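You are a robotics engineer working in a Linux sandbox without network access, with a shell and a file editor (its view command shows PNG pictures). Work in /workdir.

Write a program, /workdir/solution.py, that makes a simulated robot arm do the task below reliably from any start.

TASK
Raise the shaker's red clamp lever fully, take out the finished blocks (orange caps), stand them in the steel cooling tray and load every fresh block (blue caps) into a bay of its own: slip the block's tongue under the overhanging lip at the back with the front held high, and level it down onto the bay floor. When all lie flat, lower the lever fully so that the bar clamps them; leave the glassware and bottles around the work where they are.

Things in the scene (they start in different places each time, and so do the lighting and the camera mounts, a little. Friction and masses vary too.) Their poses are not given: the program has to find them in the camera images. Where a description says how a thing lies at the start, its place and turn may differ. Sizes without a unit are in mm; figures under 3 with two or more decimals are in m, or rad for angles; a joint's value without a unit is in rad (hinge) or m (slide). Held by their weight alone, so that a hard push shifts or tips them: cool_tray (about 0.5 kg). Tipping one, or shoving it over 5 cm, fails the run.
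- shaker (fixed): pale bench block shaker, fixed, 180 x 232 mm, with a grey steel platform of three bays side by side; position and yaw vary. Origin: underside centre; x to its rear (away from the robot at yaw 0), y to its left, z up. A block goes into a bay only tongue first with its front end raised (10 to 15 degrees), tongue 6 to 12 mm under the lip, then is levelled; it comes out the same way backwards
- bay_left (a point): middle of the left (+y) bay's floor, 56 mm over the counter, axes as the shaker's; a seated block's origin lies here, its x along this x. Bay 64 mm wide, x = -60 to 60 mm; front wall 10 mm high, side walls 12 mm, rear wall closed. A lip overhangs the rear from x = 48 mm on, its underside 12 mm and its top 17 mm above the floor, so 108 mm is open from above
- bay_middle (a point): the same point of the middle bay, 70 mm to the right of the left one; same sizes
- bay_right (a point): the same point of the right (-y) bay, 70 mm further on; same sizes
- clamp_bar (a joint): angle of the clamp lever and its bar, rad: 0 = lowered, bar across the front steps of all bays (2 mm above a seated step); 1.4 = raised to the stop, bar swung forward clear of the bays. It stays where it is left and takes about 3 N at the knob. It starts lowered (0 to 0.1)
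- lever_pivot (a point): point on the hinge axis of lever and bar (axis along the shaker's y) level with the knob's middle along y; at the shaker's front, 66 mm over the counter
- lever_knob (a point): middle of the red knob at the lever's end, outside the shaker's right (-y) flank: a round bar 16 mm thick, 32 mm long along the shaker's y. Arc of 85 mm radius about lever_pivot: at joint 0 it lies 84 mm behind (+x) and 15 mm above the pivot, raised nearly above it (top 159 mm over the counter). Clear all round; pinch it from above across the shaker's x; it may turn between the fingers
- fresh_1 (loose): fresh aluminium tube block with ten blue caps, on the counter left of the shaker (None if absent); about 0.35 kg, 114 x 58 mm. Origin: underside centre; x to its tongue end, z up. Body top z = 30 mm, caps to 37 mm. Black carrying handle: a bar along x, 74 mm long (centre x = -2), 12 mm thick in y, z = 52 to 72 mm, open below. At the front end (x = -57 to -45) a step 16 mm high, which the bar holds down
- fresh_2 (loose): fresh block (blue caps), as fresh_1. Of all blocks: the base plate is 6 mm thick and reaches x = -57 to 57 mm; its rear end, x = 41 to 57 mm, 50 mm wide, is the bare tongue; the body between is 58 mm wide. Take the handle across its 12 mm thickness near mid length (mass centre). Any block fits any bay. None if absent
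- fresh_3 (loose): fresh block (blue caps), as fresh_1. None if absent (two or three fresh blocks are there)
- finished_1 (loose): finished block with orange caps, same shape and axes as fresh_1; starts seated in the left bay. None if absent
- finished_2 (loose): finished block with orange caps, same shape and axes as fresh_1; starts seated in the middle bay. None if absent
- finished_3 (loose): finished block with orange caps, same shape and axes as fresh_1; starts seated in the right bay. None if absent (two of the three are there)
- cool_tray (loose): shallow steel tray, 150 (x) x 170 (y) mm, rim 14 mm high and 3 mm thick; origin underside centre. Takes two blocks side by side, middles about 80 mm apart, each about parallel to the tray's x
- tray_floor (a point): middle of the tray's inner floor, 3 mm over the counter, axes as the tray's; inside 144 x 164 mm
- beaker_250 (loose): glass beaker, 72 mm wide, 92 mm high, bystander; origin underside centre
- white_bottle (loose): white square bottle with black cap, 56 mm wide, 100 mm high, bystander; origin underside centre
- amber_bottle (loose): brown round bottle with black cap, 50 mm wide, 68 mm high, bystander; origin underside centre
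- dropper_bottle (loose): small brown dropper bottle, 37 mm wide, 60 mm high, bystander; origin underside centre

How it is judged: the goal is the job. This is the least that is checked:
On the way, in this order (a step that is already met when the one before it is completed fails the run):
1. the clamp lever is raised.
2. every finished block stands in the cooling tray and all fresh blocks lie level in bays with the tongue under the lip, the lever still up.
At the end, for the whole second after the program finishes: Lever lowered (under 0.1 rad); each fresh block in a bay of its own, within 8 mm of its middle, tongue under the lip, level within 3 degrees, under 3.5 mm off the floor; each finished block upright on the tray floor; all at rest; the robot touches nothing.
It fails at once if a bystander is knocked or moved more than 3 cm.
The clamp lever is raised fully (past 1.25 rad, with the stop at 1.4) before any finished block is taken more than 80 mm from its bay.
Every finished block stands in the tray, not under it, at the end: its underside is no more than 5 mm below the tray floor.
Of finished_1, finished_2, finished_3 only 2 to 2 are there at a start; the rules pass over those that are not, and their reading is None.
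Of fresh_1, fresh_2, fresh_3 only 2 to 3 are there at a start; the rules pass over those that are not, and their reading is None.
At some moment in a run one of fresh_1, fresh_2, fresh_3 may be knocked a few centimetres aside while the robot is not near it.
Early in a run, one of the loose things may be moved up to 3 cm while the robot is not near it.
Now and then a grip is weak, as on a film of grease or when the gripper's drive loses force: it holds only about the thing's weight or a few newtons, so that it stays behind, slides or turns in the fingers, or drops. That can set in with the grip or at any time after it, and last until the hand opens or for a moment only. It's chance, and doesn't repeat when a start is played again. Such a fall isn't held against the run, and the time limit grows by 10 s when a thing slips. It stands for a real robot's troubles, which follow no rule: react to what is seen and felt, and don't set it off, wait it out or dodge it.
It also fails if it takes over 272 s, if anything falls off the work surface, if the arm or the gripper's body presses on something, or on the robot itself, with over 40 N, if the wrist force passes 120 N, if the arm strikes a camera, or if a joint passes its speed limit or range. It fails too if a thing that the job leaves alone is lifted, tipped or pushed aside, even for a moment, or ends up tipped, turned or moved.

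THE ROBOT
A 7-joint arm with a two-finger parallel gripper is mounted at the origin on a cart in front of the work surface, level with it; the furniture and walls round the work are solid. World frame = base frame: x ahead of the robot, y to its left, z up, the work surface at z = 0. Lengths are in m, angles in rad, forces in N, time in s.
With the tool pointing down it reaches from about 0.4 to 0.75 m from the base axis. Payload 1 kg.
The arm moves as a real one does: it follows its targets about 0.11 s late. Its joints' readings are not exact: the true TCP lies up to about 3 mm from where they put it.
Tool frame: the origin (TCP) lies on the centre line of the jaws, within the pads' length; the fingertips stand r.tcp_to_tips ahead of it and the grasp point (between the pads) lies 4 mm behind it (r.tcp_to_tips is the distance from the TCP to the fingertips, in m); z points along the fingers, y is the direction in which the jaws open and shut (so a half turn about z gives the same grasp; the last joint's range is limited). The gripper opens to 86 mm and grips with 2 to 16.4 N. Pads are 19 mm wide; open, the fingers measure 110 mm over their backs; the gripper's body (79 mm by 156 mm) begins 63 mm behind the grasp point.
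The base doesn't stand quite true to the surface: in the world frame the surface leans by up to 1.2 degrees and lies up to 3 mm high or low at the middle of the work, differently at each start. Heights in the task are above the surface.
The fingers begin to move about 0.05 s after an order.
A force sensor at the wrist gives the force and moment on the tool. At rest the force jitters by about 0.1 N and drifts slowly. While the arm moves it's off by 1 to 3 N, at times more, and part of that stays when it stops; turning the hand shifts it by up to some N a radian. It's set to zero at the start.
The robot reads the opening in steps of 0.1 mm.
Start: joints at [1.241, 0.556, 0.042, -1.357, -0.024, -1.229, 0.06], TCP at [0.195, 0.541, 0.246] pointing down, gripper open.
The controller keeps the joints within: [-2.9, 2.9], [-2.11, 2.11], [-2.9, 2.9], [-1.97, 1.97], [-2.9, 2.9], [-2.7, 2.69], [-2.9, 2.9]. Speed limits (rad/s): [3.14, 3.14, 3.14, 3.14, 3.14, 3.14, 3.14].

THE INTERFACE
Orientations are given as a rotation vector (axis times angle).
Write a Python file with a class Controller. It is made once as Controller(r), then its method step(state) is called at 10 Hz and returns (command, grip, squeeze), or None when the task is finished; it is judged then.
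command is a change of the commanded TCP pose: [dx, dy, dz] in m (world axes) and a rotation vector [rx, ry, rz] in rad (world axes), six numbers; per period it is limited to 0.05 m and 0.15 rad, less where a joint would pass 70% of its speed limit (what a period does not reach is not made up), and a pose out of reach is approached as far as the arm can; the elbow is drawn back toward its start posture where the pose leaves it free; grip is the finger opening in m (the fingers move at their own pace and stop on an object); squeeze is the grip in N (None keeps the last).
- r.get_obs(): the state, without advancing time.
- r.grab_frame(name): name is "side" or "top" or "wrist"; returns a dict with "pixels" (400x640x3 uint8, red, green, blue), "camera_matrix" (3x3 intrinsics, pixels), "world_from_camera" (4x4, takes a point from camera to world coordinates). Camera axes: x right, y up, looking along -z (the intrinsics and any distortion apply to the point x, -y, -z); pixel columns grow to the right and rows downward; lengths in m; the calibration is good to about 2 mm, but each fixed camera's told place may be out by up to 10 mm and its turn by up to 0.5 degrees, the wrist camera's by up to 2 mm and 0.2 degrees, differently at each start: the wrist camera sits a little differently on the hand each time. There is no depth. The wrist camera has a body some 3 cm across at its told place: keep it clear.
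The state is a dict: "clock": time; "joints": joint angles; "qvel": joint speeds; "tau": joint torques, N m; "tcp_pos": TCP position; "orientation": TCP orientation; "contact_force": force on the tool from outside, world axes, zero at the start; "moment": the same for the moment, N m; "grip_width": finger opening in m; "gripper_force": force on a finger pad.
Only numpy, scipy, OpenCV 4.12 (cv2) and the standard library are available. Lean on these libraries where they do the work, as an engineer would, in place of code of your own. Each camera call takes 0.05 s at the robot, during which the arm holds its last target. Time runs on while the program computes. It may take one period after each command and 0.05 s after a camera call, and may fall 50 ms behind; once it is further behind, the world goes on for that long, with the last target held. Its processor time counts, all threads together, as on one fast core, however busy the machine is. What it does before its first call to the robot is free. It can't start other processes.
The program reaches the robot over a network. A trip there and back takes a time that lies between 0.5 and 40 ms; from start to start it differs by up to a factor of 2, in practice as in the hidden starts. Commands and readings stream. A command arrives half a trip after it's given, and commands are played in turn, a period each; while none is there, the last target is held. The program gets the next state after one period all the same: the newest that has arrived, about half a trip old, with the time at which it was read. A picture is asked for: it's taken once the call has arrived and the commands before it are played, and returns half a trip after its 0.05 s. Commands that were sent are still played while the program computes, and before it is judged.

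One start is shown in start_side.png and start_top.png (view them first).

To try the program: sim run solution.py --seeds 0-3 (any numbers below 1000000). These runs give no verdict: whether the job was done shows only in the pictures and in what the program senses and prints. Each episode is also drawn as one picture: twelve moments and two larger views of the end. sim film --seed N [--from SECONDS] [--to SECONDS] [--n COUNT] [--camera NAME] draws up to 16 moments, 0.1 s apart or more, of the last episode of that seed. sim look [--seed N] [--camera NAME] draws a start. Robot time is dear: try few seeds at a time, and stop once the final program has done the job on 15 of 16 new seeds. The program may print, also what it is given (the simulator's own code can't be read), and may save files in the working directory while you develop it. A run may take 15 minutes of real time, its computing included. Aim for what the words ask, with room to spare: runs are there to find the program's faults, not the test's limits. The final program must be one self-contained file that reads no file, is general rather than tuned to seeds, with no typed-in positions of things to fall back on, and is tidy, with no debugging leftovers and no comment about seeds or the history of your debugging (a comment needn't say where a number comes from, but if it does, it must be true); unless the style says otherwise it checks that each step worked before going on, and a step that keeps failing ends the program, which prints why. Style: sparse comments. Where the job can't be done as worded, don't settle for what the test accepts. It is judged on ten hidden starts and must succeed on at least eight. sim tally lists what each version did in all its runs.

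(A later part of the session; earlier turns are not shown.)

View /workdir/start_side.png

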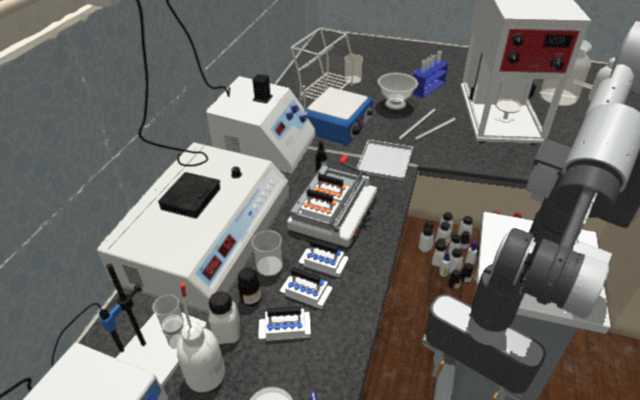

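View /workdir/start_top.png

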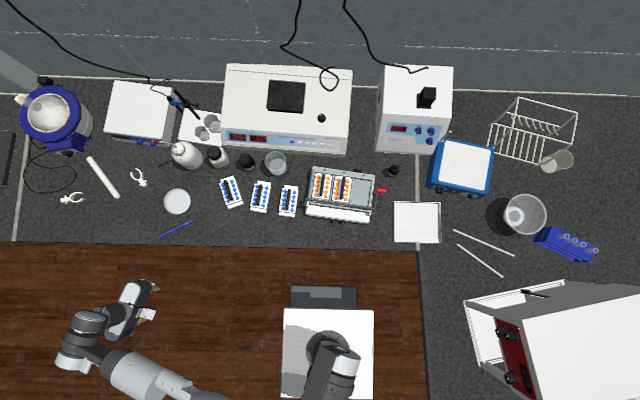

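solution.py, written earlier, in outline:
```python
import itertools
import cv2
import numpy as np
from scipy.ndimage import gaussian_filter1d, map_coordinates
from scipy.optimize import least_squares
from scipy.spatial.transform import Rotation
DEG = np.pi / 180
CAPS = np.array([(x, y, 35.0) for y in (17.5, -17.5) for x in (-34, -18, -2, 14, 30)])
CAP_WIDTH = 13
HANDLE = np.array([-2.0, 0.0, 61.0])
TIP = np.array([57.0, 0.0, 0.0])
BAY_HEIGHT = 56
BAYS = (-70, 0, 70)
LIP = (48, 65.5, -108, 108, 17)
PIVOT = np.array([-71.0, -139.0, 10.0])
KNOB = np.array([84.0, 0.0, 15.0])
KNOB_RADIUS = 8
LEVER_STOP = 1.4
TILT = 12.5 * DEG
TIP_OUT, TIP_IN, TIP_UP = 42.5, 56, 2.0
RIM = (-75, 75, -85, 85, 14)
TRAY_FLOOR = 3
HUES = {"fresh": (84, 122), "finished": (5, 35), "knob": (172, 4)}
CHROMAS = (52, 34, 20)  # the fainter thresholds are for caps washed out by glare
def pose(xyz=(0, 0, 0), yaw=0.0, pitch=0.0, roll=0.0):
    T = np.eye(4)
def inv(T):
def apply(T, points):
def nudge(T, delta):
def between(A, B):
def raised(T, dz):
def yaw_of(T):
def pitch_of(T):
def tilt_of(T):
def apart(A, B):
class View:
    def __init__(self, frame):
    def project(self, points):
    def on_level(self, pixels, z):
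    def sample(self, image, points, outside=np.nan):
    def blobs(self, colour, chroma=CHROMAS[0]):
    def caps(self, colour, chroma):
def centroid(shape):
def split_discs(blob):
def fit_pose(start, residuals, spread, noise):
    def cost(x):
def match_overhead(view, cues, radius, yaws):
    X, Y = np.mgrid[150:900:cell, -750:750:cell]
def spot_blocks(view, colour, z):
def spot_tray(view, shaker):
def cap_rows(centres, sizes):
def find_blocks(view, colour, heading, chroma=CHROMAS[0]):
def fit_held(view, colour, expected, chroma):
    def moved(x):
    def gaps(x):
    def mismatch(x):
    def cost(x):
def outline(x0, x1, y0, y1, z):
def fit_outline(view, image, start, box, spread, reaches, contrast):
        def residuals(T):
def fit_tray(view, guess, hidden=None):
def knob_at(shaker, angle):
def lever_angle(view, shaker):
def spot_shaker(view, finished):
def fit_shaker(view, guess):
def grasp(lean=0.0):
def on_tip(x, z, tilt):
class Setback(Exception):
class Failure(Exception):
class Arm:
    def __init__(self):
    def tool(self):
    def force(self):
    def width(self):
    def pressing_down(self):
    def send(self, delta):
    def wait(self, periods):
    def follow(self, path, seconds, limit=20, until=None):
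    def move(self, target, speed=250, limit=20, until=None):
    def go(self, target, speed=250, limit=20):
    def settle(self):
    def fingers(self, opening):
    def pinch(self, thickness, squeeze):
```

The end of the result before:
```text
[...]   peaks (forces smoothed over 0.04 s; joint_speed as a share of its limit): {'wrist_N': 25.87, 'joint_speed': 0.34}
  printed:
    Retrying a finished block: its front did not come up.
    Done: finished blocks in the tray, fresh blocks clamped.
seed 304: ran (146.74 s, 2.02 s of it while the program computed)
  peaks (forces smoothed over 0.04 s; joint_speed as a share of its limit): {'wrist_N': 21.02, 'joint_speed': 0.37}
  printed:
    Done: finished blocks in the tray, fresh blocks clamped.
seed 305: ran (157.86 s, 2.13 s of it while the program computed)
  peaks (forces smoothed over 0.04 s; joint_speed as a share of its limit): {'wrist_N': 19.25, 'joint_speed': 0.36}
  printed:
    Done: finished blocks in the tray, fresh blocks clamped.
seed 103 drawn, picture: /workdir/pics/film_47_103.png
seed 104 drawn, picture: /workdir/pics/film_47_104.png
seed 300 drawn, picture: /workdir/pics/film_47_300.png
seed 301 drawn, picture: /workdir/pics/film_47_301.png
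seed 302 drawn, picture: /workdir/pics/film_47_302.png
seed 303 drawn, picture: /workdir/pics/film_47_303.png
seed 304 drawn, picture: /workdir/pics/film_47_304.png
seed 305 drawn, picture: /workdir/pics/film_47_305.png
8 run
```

```bash
cd /workdir; sim run solution.py --seeds 306-315 | grep -v drawn; sim tally; python3 - <<'E'
import cv2,glob,numpy as np,subprocess
o=[]
for s in range(300,316):
    im=cv2.imread(sorted(glob.glob(f'pics/film_*_{s}.png'))[-1])
    o.append(np.hstack([cv2.resize(im[675:1125,:600],(360,270),interpolation=cv2.INTER_AREA),cv2.resize(im[825:985,720:1090],(624,270),interpolation=cv2.INTER_CUBIC)]+[cv2.resize(x[50:225,50:220],(262,270),interpolation=cv2.INTER_CUBIC) for x in(im[:225,:300],im[450:675,900:])]))
cv2.imwrite('d/o1.png',np.vstack(o[:6]));cv2.imwrite('d/o2.png',np.vstack(o[6:11]));cv2.imwrite('d/o.png',np.vstack(o[11:]))
E
```

View /workdir/d/o1.png

View /workdir/d/o2.png

View /workdir/d/o.png

```text
seed 306: ran (122.65 s, 2.15 s of it while the program computed)
  peaks (forces smoothed over 0.04 s; joint_speed as a share of its limit): {'wrist_N': 17.51, 'joint_speed': 0.35}
  printed:
    Done: finished blocks in the tray, fresh blocks clamped.
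seed 307: ran (139.95 s, 2.24 s of it while the program computed)
  peaks (forces smoothed over 0.04 s; joint_speed as a share of its limit): {'wrist_N': 26.69, 'joint_speed': 0.35}
  printed:
    Retrying a finished block: its front did not come up.
    Done: finished blocks in the tray, fresh blocks clamped.
seed 308: ran (145.33 s, 2.11 s of it while the program computed)
  peaks (forces smoothed over 0.04 s; joint_speed as a share of its limit): {'wrist_N': 19.8, 'joint_speed': 0.34}
  printed:
    Done: finished blocks in the tray, fresh blocks clamped.
seed 309: ran (155.02 s, 2.05 s of it while the program computed)
  peaks (forces smoothed over 0.04 s; joint_speed as a share of its limit): {'wrist_N': 19.14, 'joint_speed': 0.35}
  printed:
    Retrying a fresh block: it slid in the fingers.
    Done: finished blocks in the tray, fresh blocks clamped.
seed 310: ran (67.45 s, 2.12 s of it while the program computed)
  peaks (forces smoothed over 0.04 s; joint_speed as a share of its limit): {'wrist_N': 43.81, 'joint_speed': 0.56}
  printed:
    Stopped: the hand met something in its way.
seed 311: ran (142.72 s, 2.05 s of it while the program computed)
  peaks (forces smoothed over 0.04 s; joint_speed as a share of its limit): {'wrist_N': 21.54, 'joint_speed': 0.34}
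  printed:
    Done: finished blocks in the tray, fresh blocks clamped.
seed 312: ran (151.36 s, 2.08 s of it while the program computed)
  peaks (forces smoothed over 0.04 s; joint_speed as a share of its limit): {'wrist_N': 20.78, 'joint_speed': 0.38}
  printed:
    Done: finished blocks in the tray, fresh blocks clamped.
seed 313: ran (125.75 s, 2.11 s of it while the program computed)
  peaks (forces smoothed over 0.04 s; joint_speed as a share of its limit): {'wrist_N': 19.94, 'joint_speed': 0.34}
  printed:
    Done: finished blocks in the tray, fresh blocks clamped.
seed 314: ran (134.56 s, 1.98 s of it while the program computed)
  peaks (forces smoothed over 0.04 s; joint_speed as a share of its limit): {'wrist_N': 21.14, 'joint_speed': 0.35}
  printed:
    Done: finished blocks in the tray, fresh blocks clamped.
seed 315: ran (167.83 s, 1.98 s of it while the program computed)
  peaks (forces smoothed over 0.04 s; joint_speed as a share of its limit): {'wrist_N': 21.48, 'joint_speed': 0.35}
  printed:
    Retrying a finished block: it slid in the fingers.
    Retrying a finished block: its front did not come up.
    Done: finished blocks in the tray, fresh blocks clamped.
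10 run
version 1, p0.py: 1 runs, on seeds 0; peak wrist force 1 N, highest fall 0 mm, largest shift of a thing to be left alone 1 mm
version 2, p1.py: 1 runs, on seeds 0; peak wrist force 2 N, highest fall 0 mm, largest shift of a thing to be left alone 0 mm
version 3, dbg.py: 1 runs, on seeds 0; peak wrist force 22 N, highest fall 0 mm, largest shift of a thing to be left alone 0 mm
version 4, dbg.py: 4 runs, on seeds 11,18,24-25; peak wrist force 31 N, highest fall 0 mm, largest shift of a thing to be left alone 0 mm
version 5, dbg.py: 8 runs, on seeds 1-3,11-12,15,20,30; peak wrist force 24 N, highest fall 3 mm, largest shift of a thing to be left alone 0 mm
version 6, dbg_drop.py: 4 runs, on seeds 3,40-42; peak wrist force 20 N, highest fall 83 mm, largest shift of a thing to be left alone 22 mm
version 7, dbg.py: 4 runs, on seeds 41,43-45; peak wrist force 22 N, highest fall 2 mm, largest shift of a thing to be left alone 5 mm
version 8, dbg.py: 4 runs, on seeds 3,11,41,43; peak wrist force 23 N, highest fall 0 mm, largest shift of a thing to be left alone 0 mm
version 9, solution.py: 8 runs, on seeds 100-107; peak wrist force 30 N, highest fall 0 mm, largest shift of a thing to be left alone 0 mm
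version 10, p2.py: 2 runs, on seeds 103-104; peak wrist force 2 N, highest fall 0 mm, largest shift of a thing to be left alone 0 mm
version 11, dbg.py: 2 runs, on seeds 103-104; peak wrist force 13 N, highest fall 0 mm, largest shift of a thing to be left alone 0 mm
version 12, solution.py as it stands: 18 runs, on seeds 103-104,300-315; peak wrist force 44 N, highest fall 0 mm, largest shift of a thing to be left alone 1 mm
```

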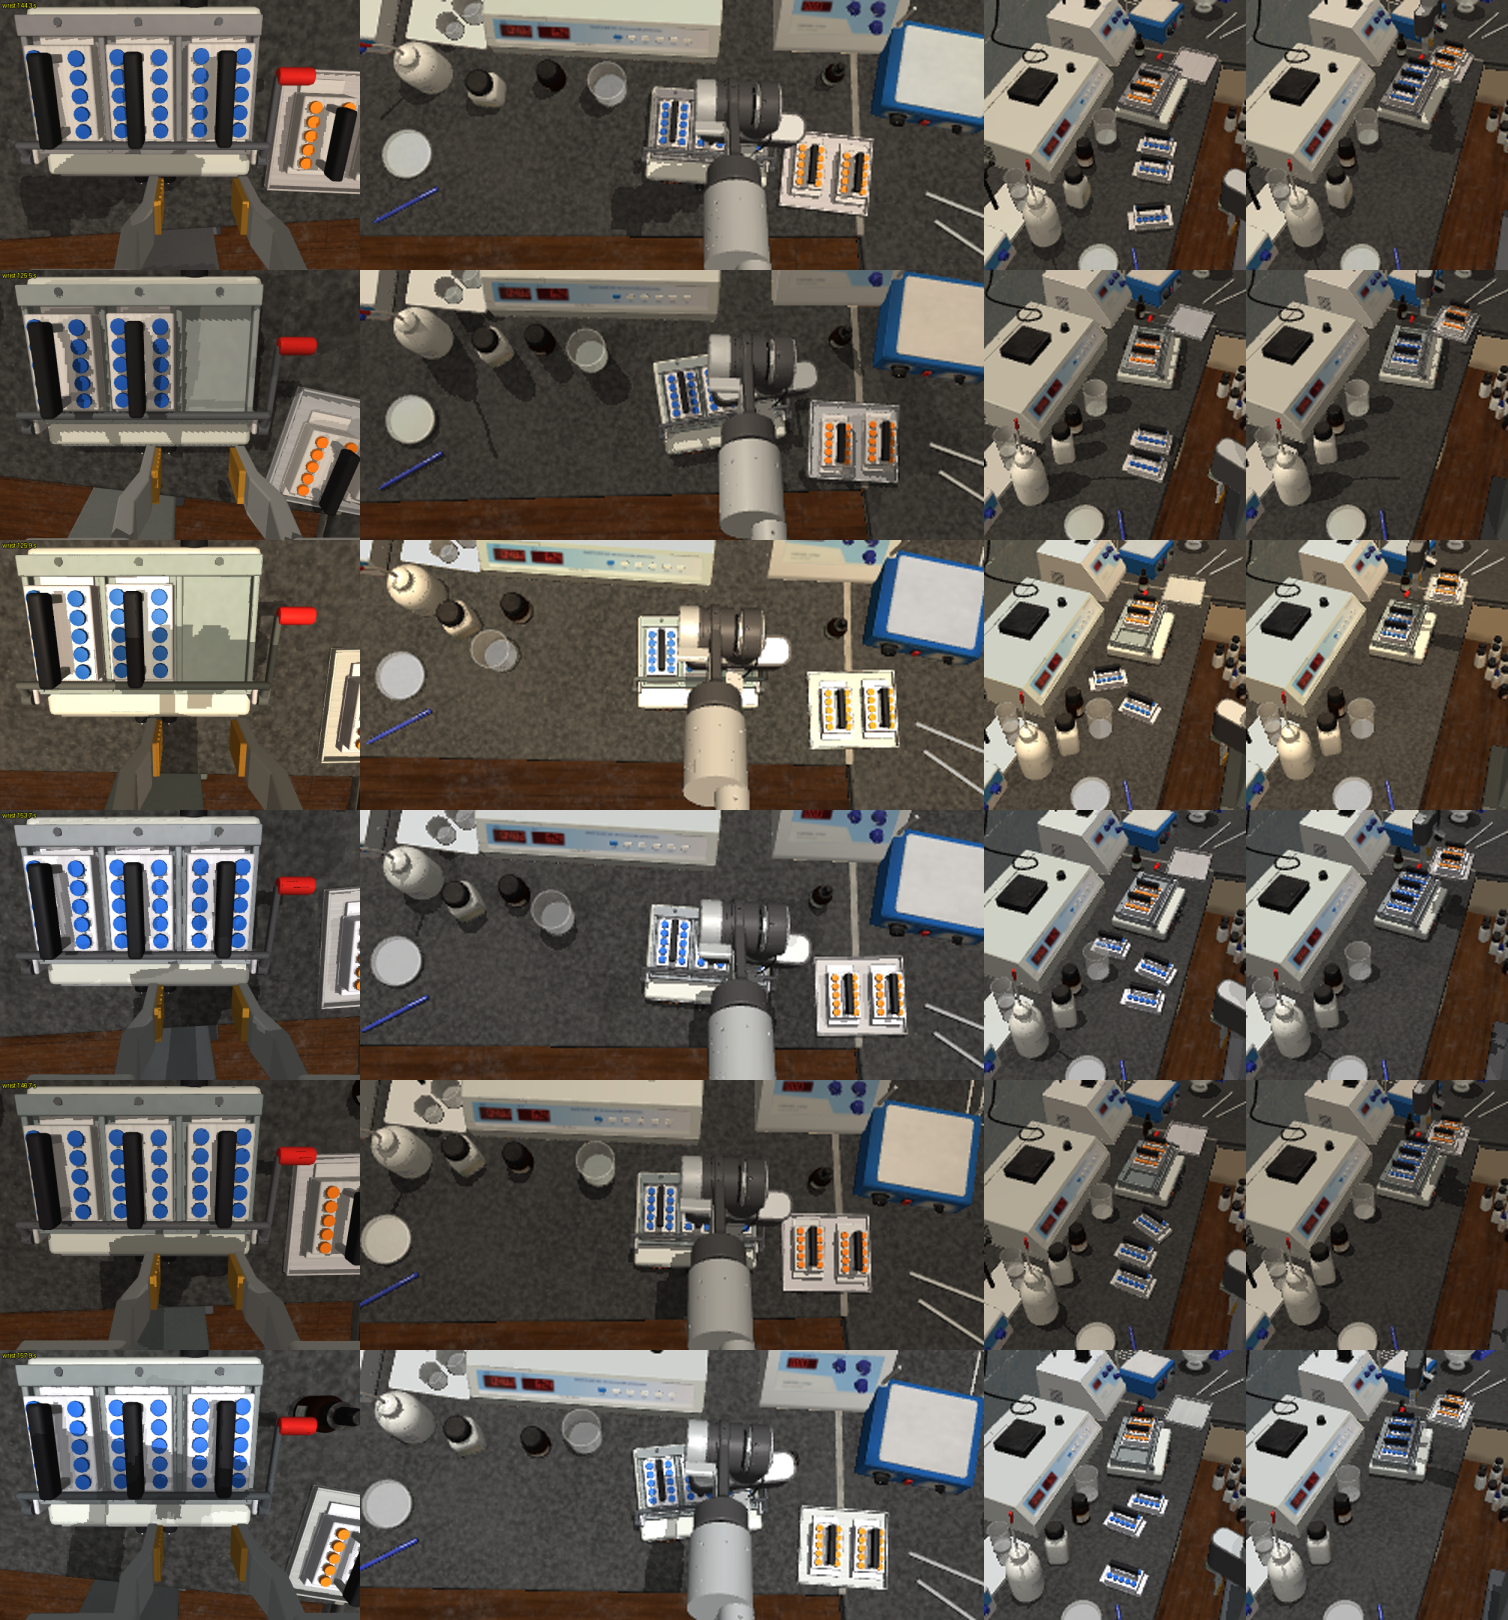

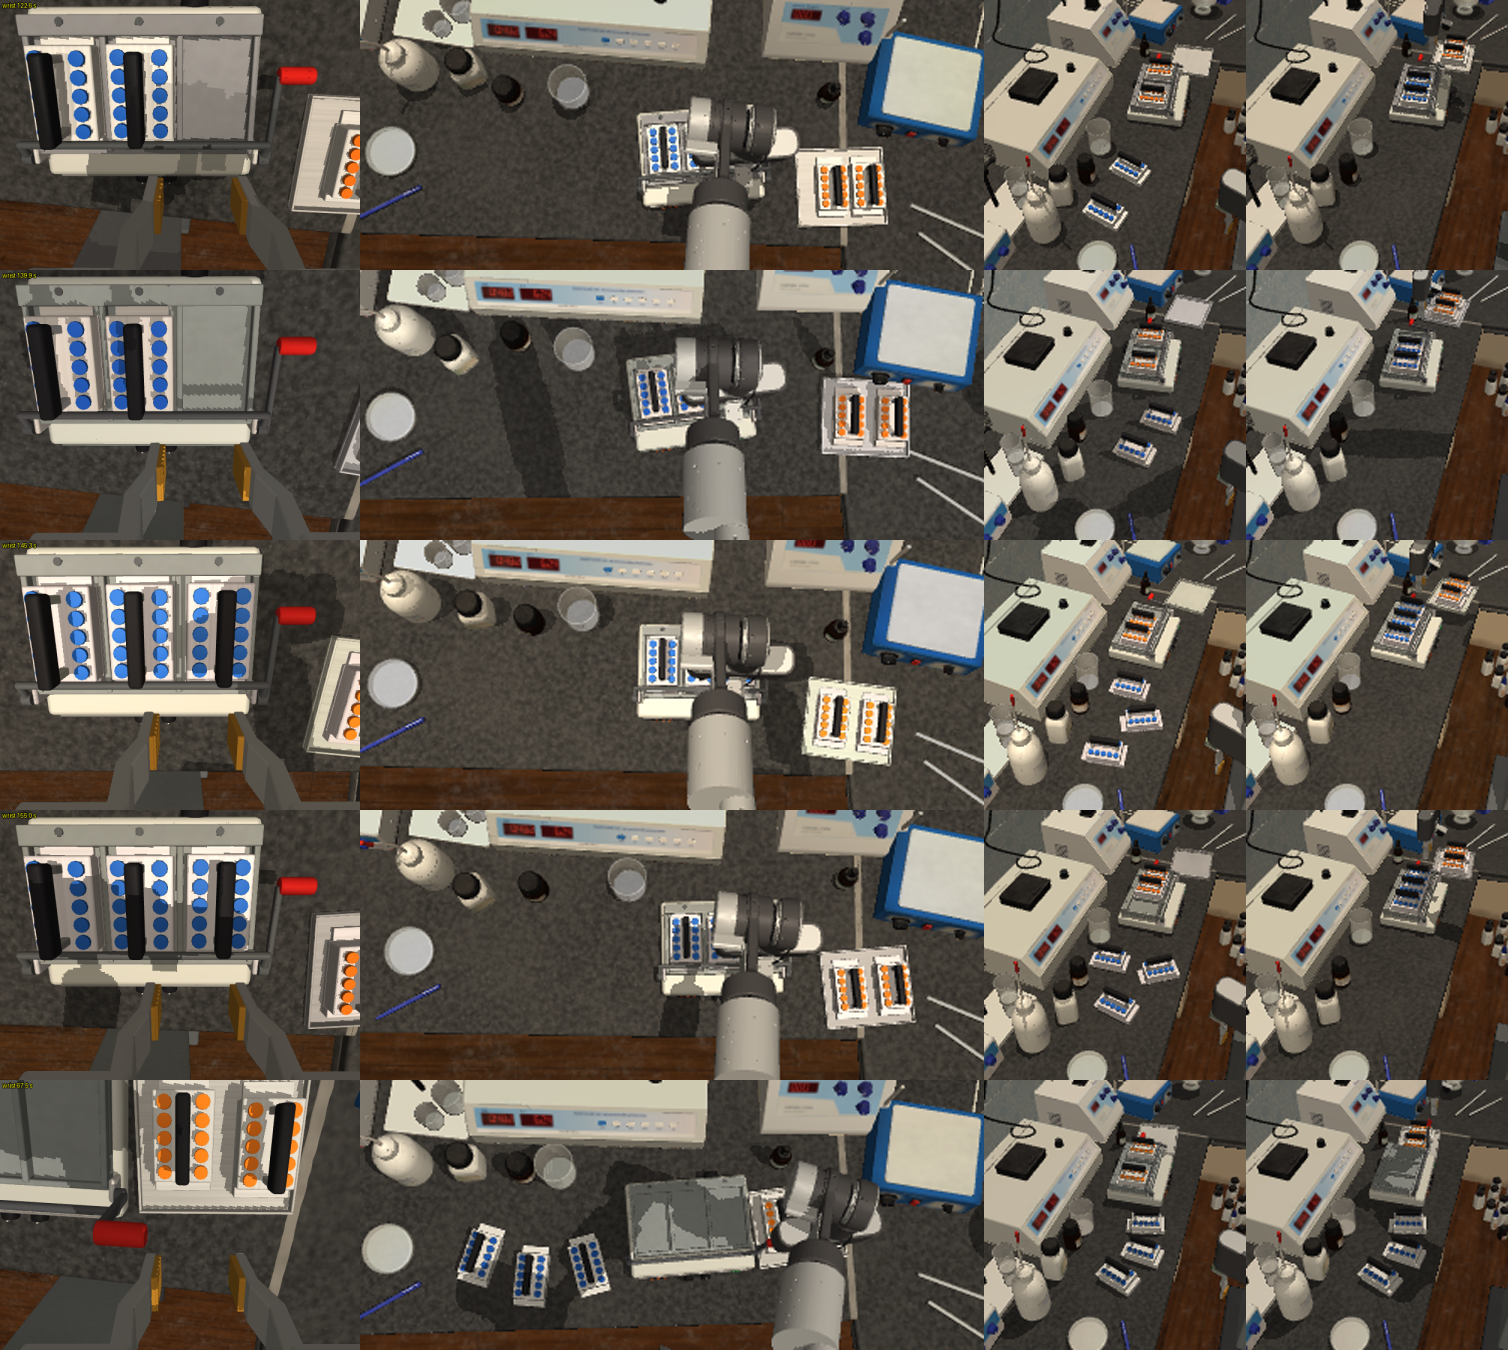

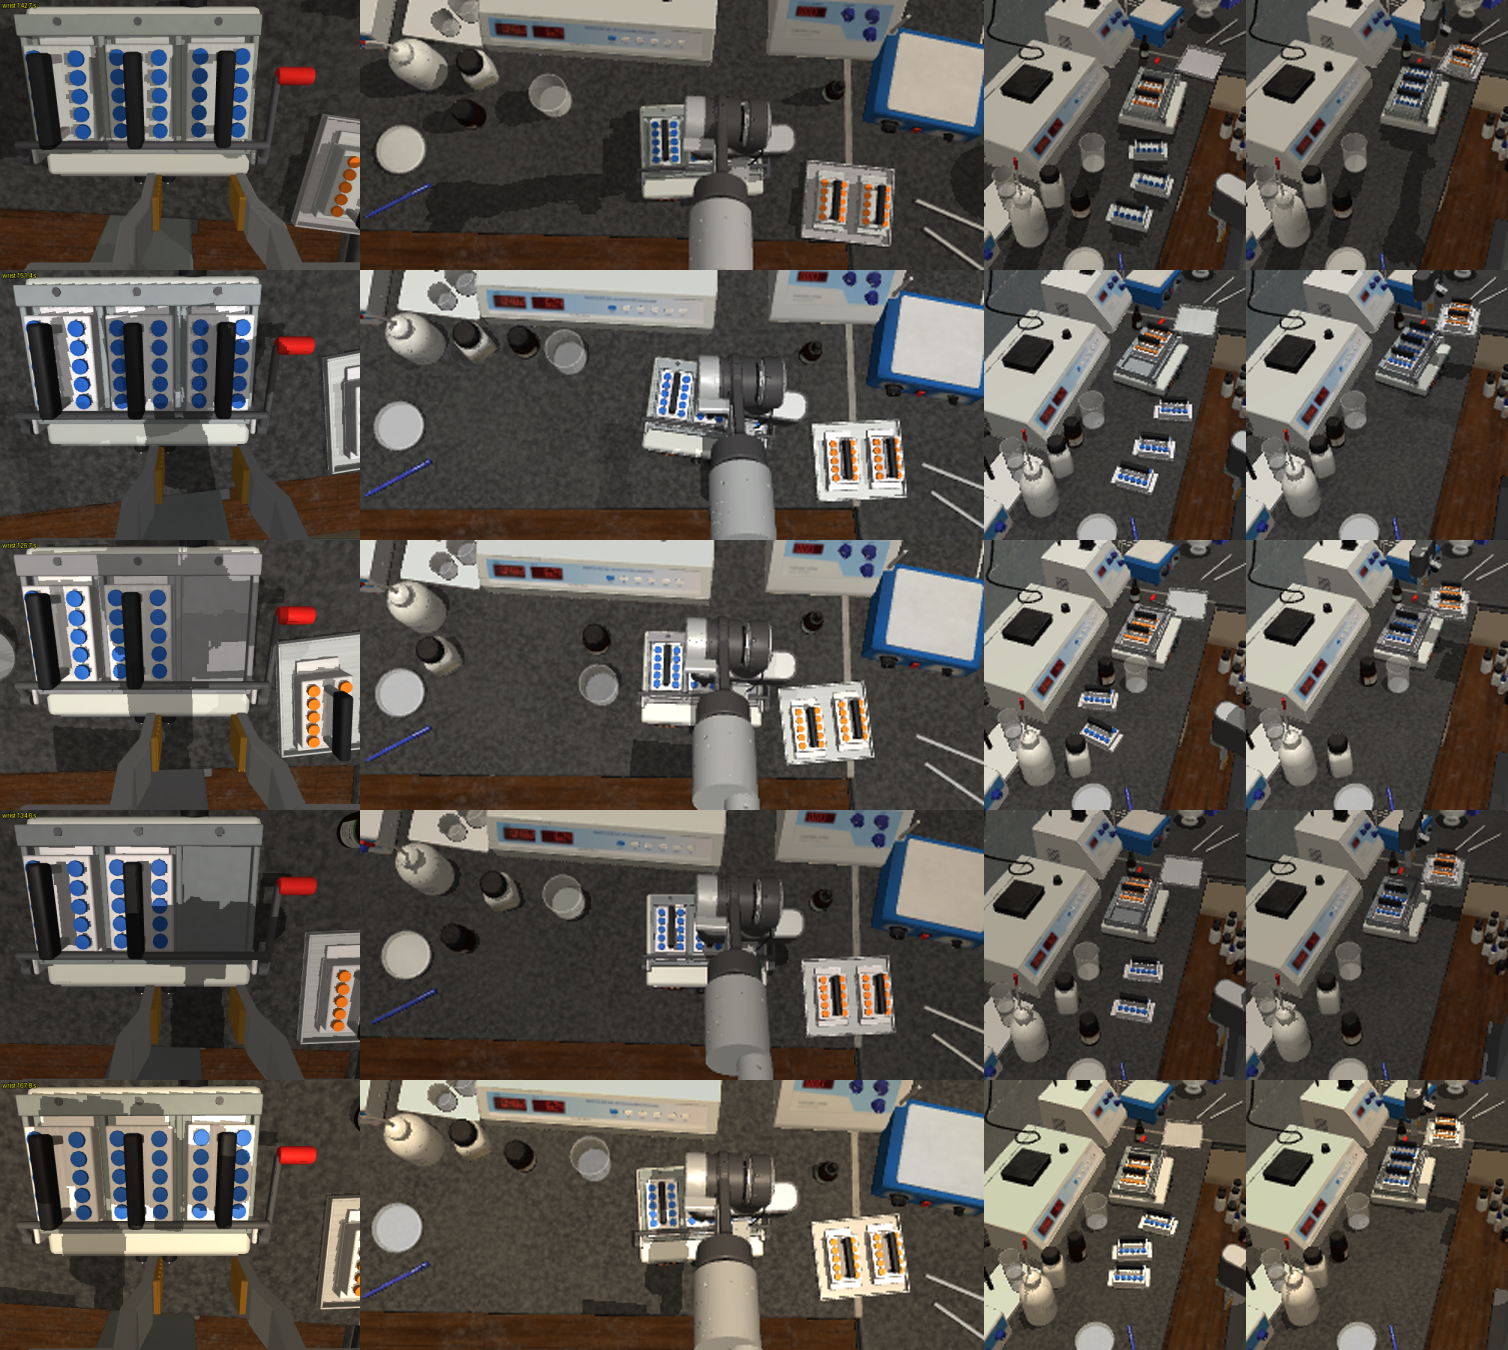

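```bash
cd /workdir; p=$(sim film --seed 310 --from 62 --to 67.4 --n 12 --camera wrist | grep -o '/workdir.*png'); cp $p d/o.png; grep -nE "seed|open\(|pickle|SC\b|#" solution.py; python3 -c "import solution"
```

View /workdir/d/o.png

```text
12:# Lengths are in mm and poses are 4x4 matrices; metres appear only at the robot's interface.
15:# Block frame
21:# Shaker frame, with its origin on the middle bay's floor
32:# Tray frame
37:CHROMAS = (52, 34, 20)  # the fainter thresholds are for caps washed out by glare
248:        # The black handle tells a block from the facing rows of two neighbours; glare greys it.
331:    # Closing fills in the rim's dark inner wall, which leaves only the outer edge.
546:        # Working from right to left, no block is carried over one that stands on the shaker.
557:        # The hand's shadow falls differently in each view.
608:                # The knob rolls towards the fingertips, and the arm gives sideways under its drag.
746:        # The last held block showed how far the camera's picture is off the middle of the jaws.
816:            # Pass behind the raised lever.
846:            # A block that turns in the fingers is rested in the bay's mouth to be gripped afresh.
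```

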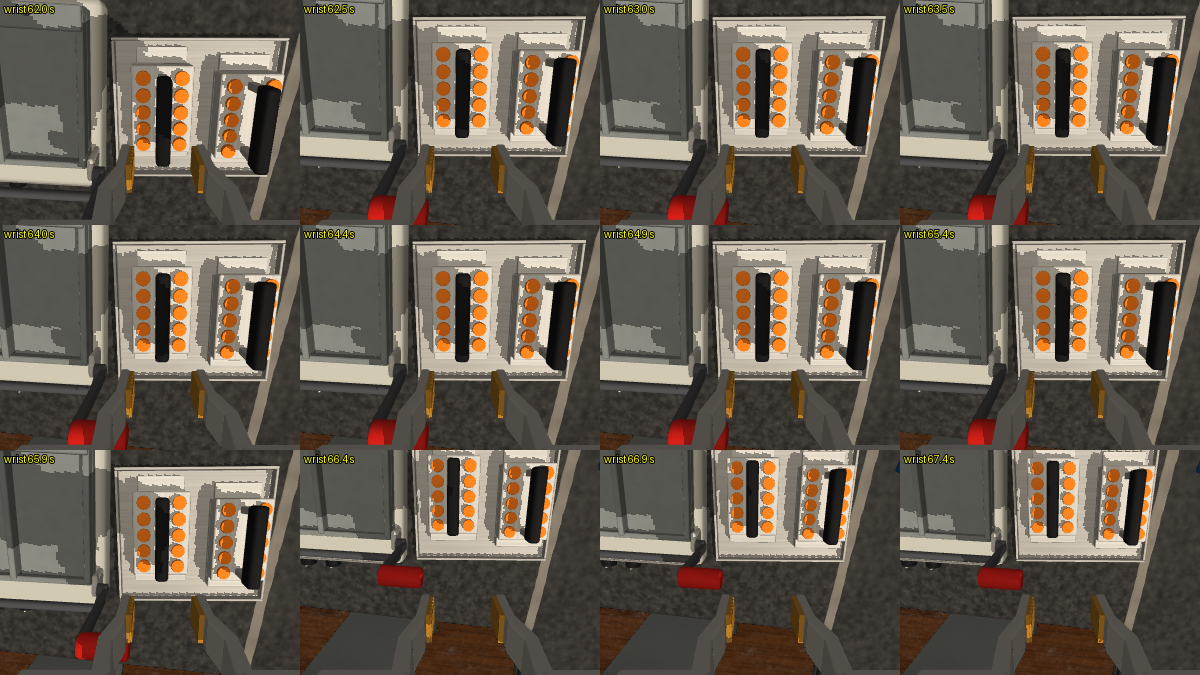

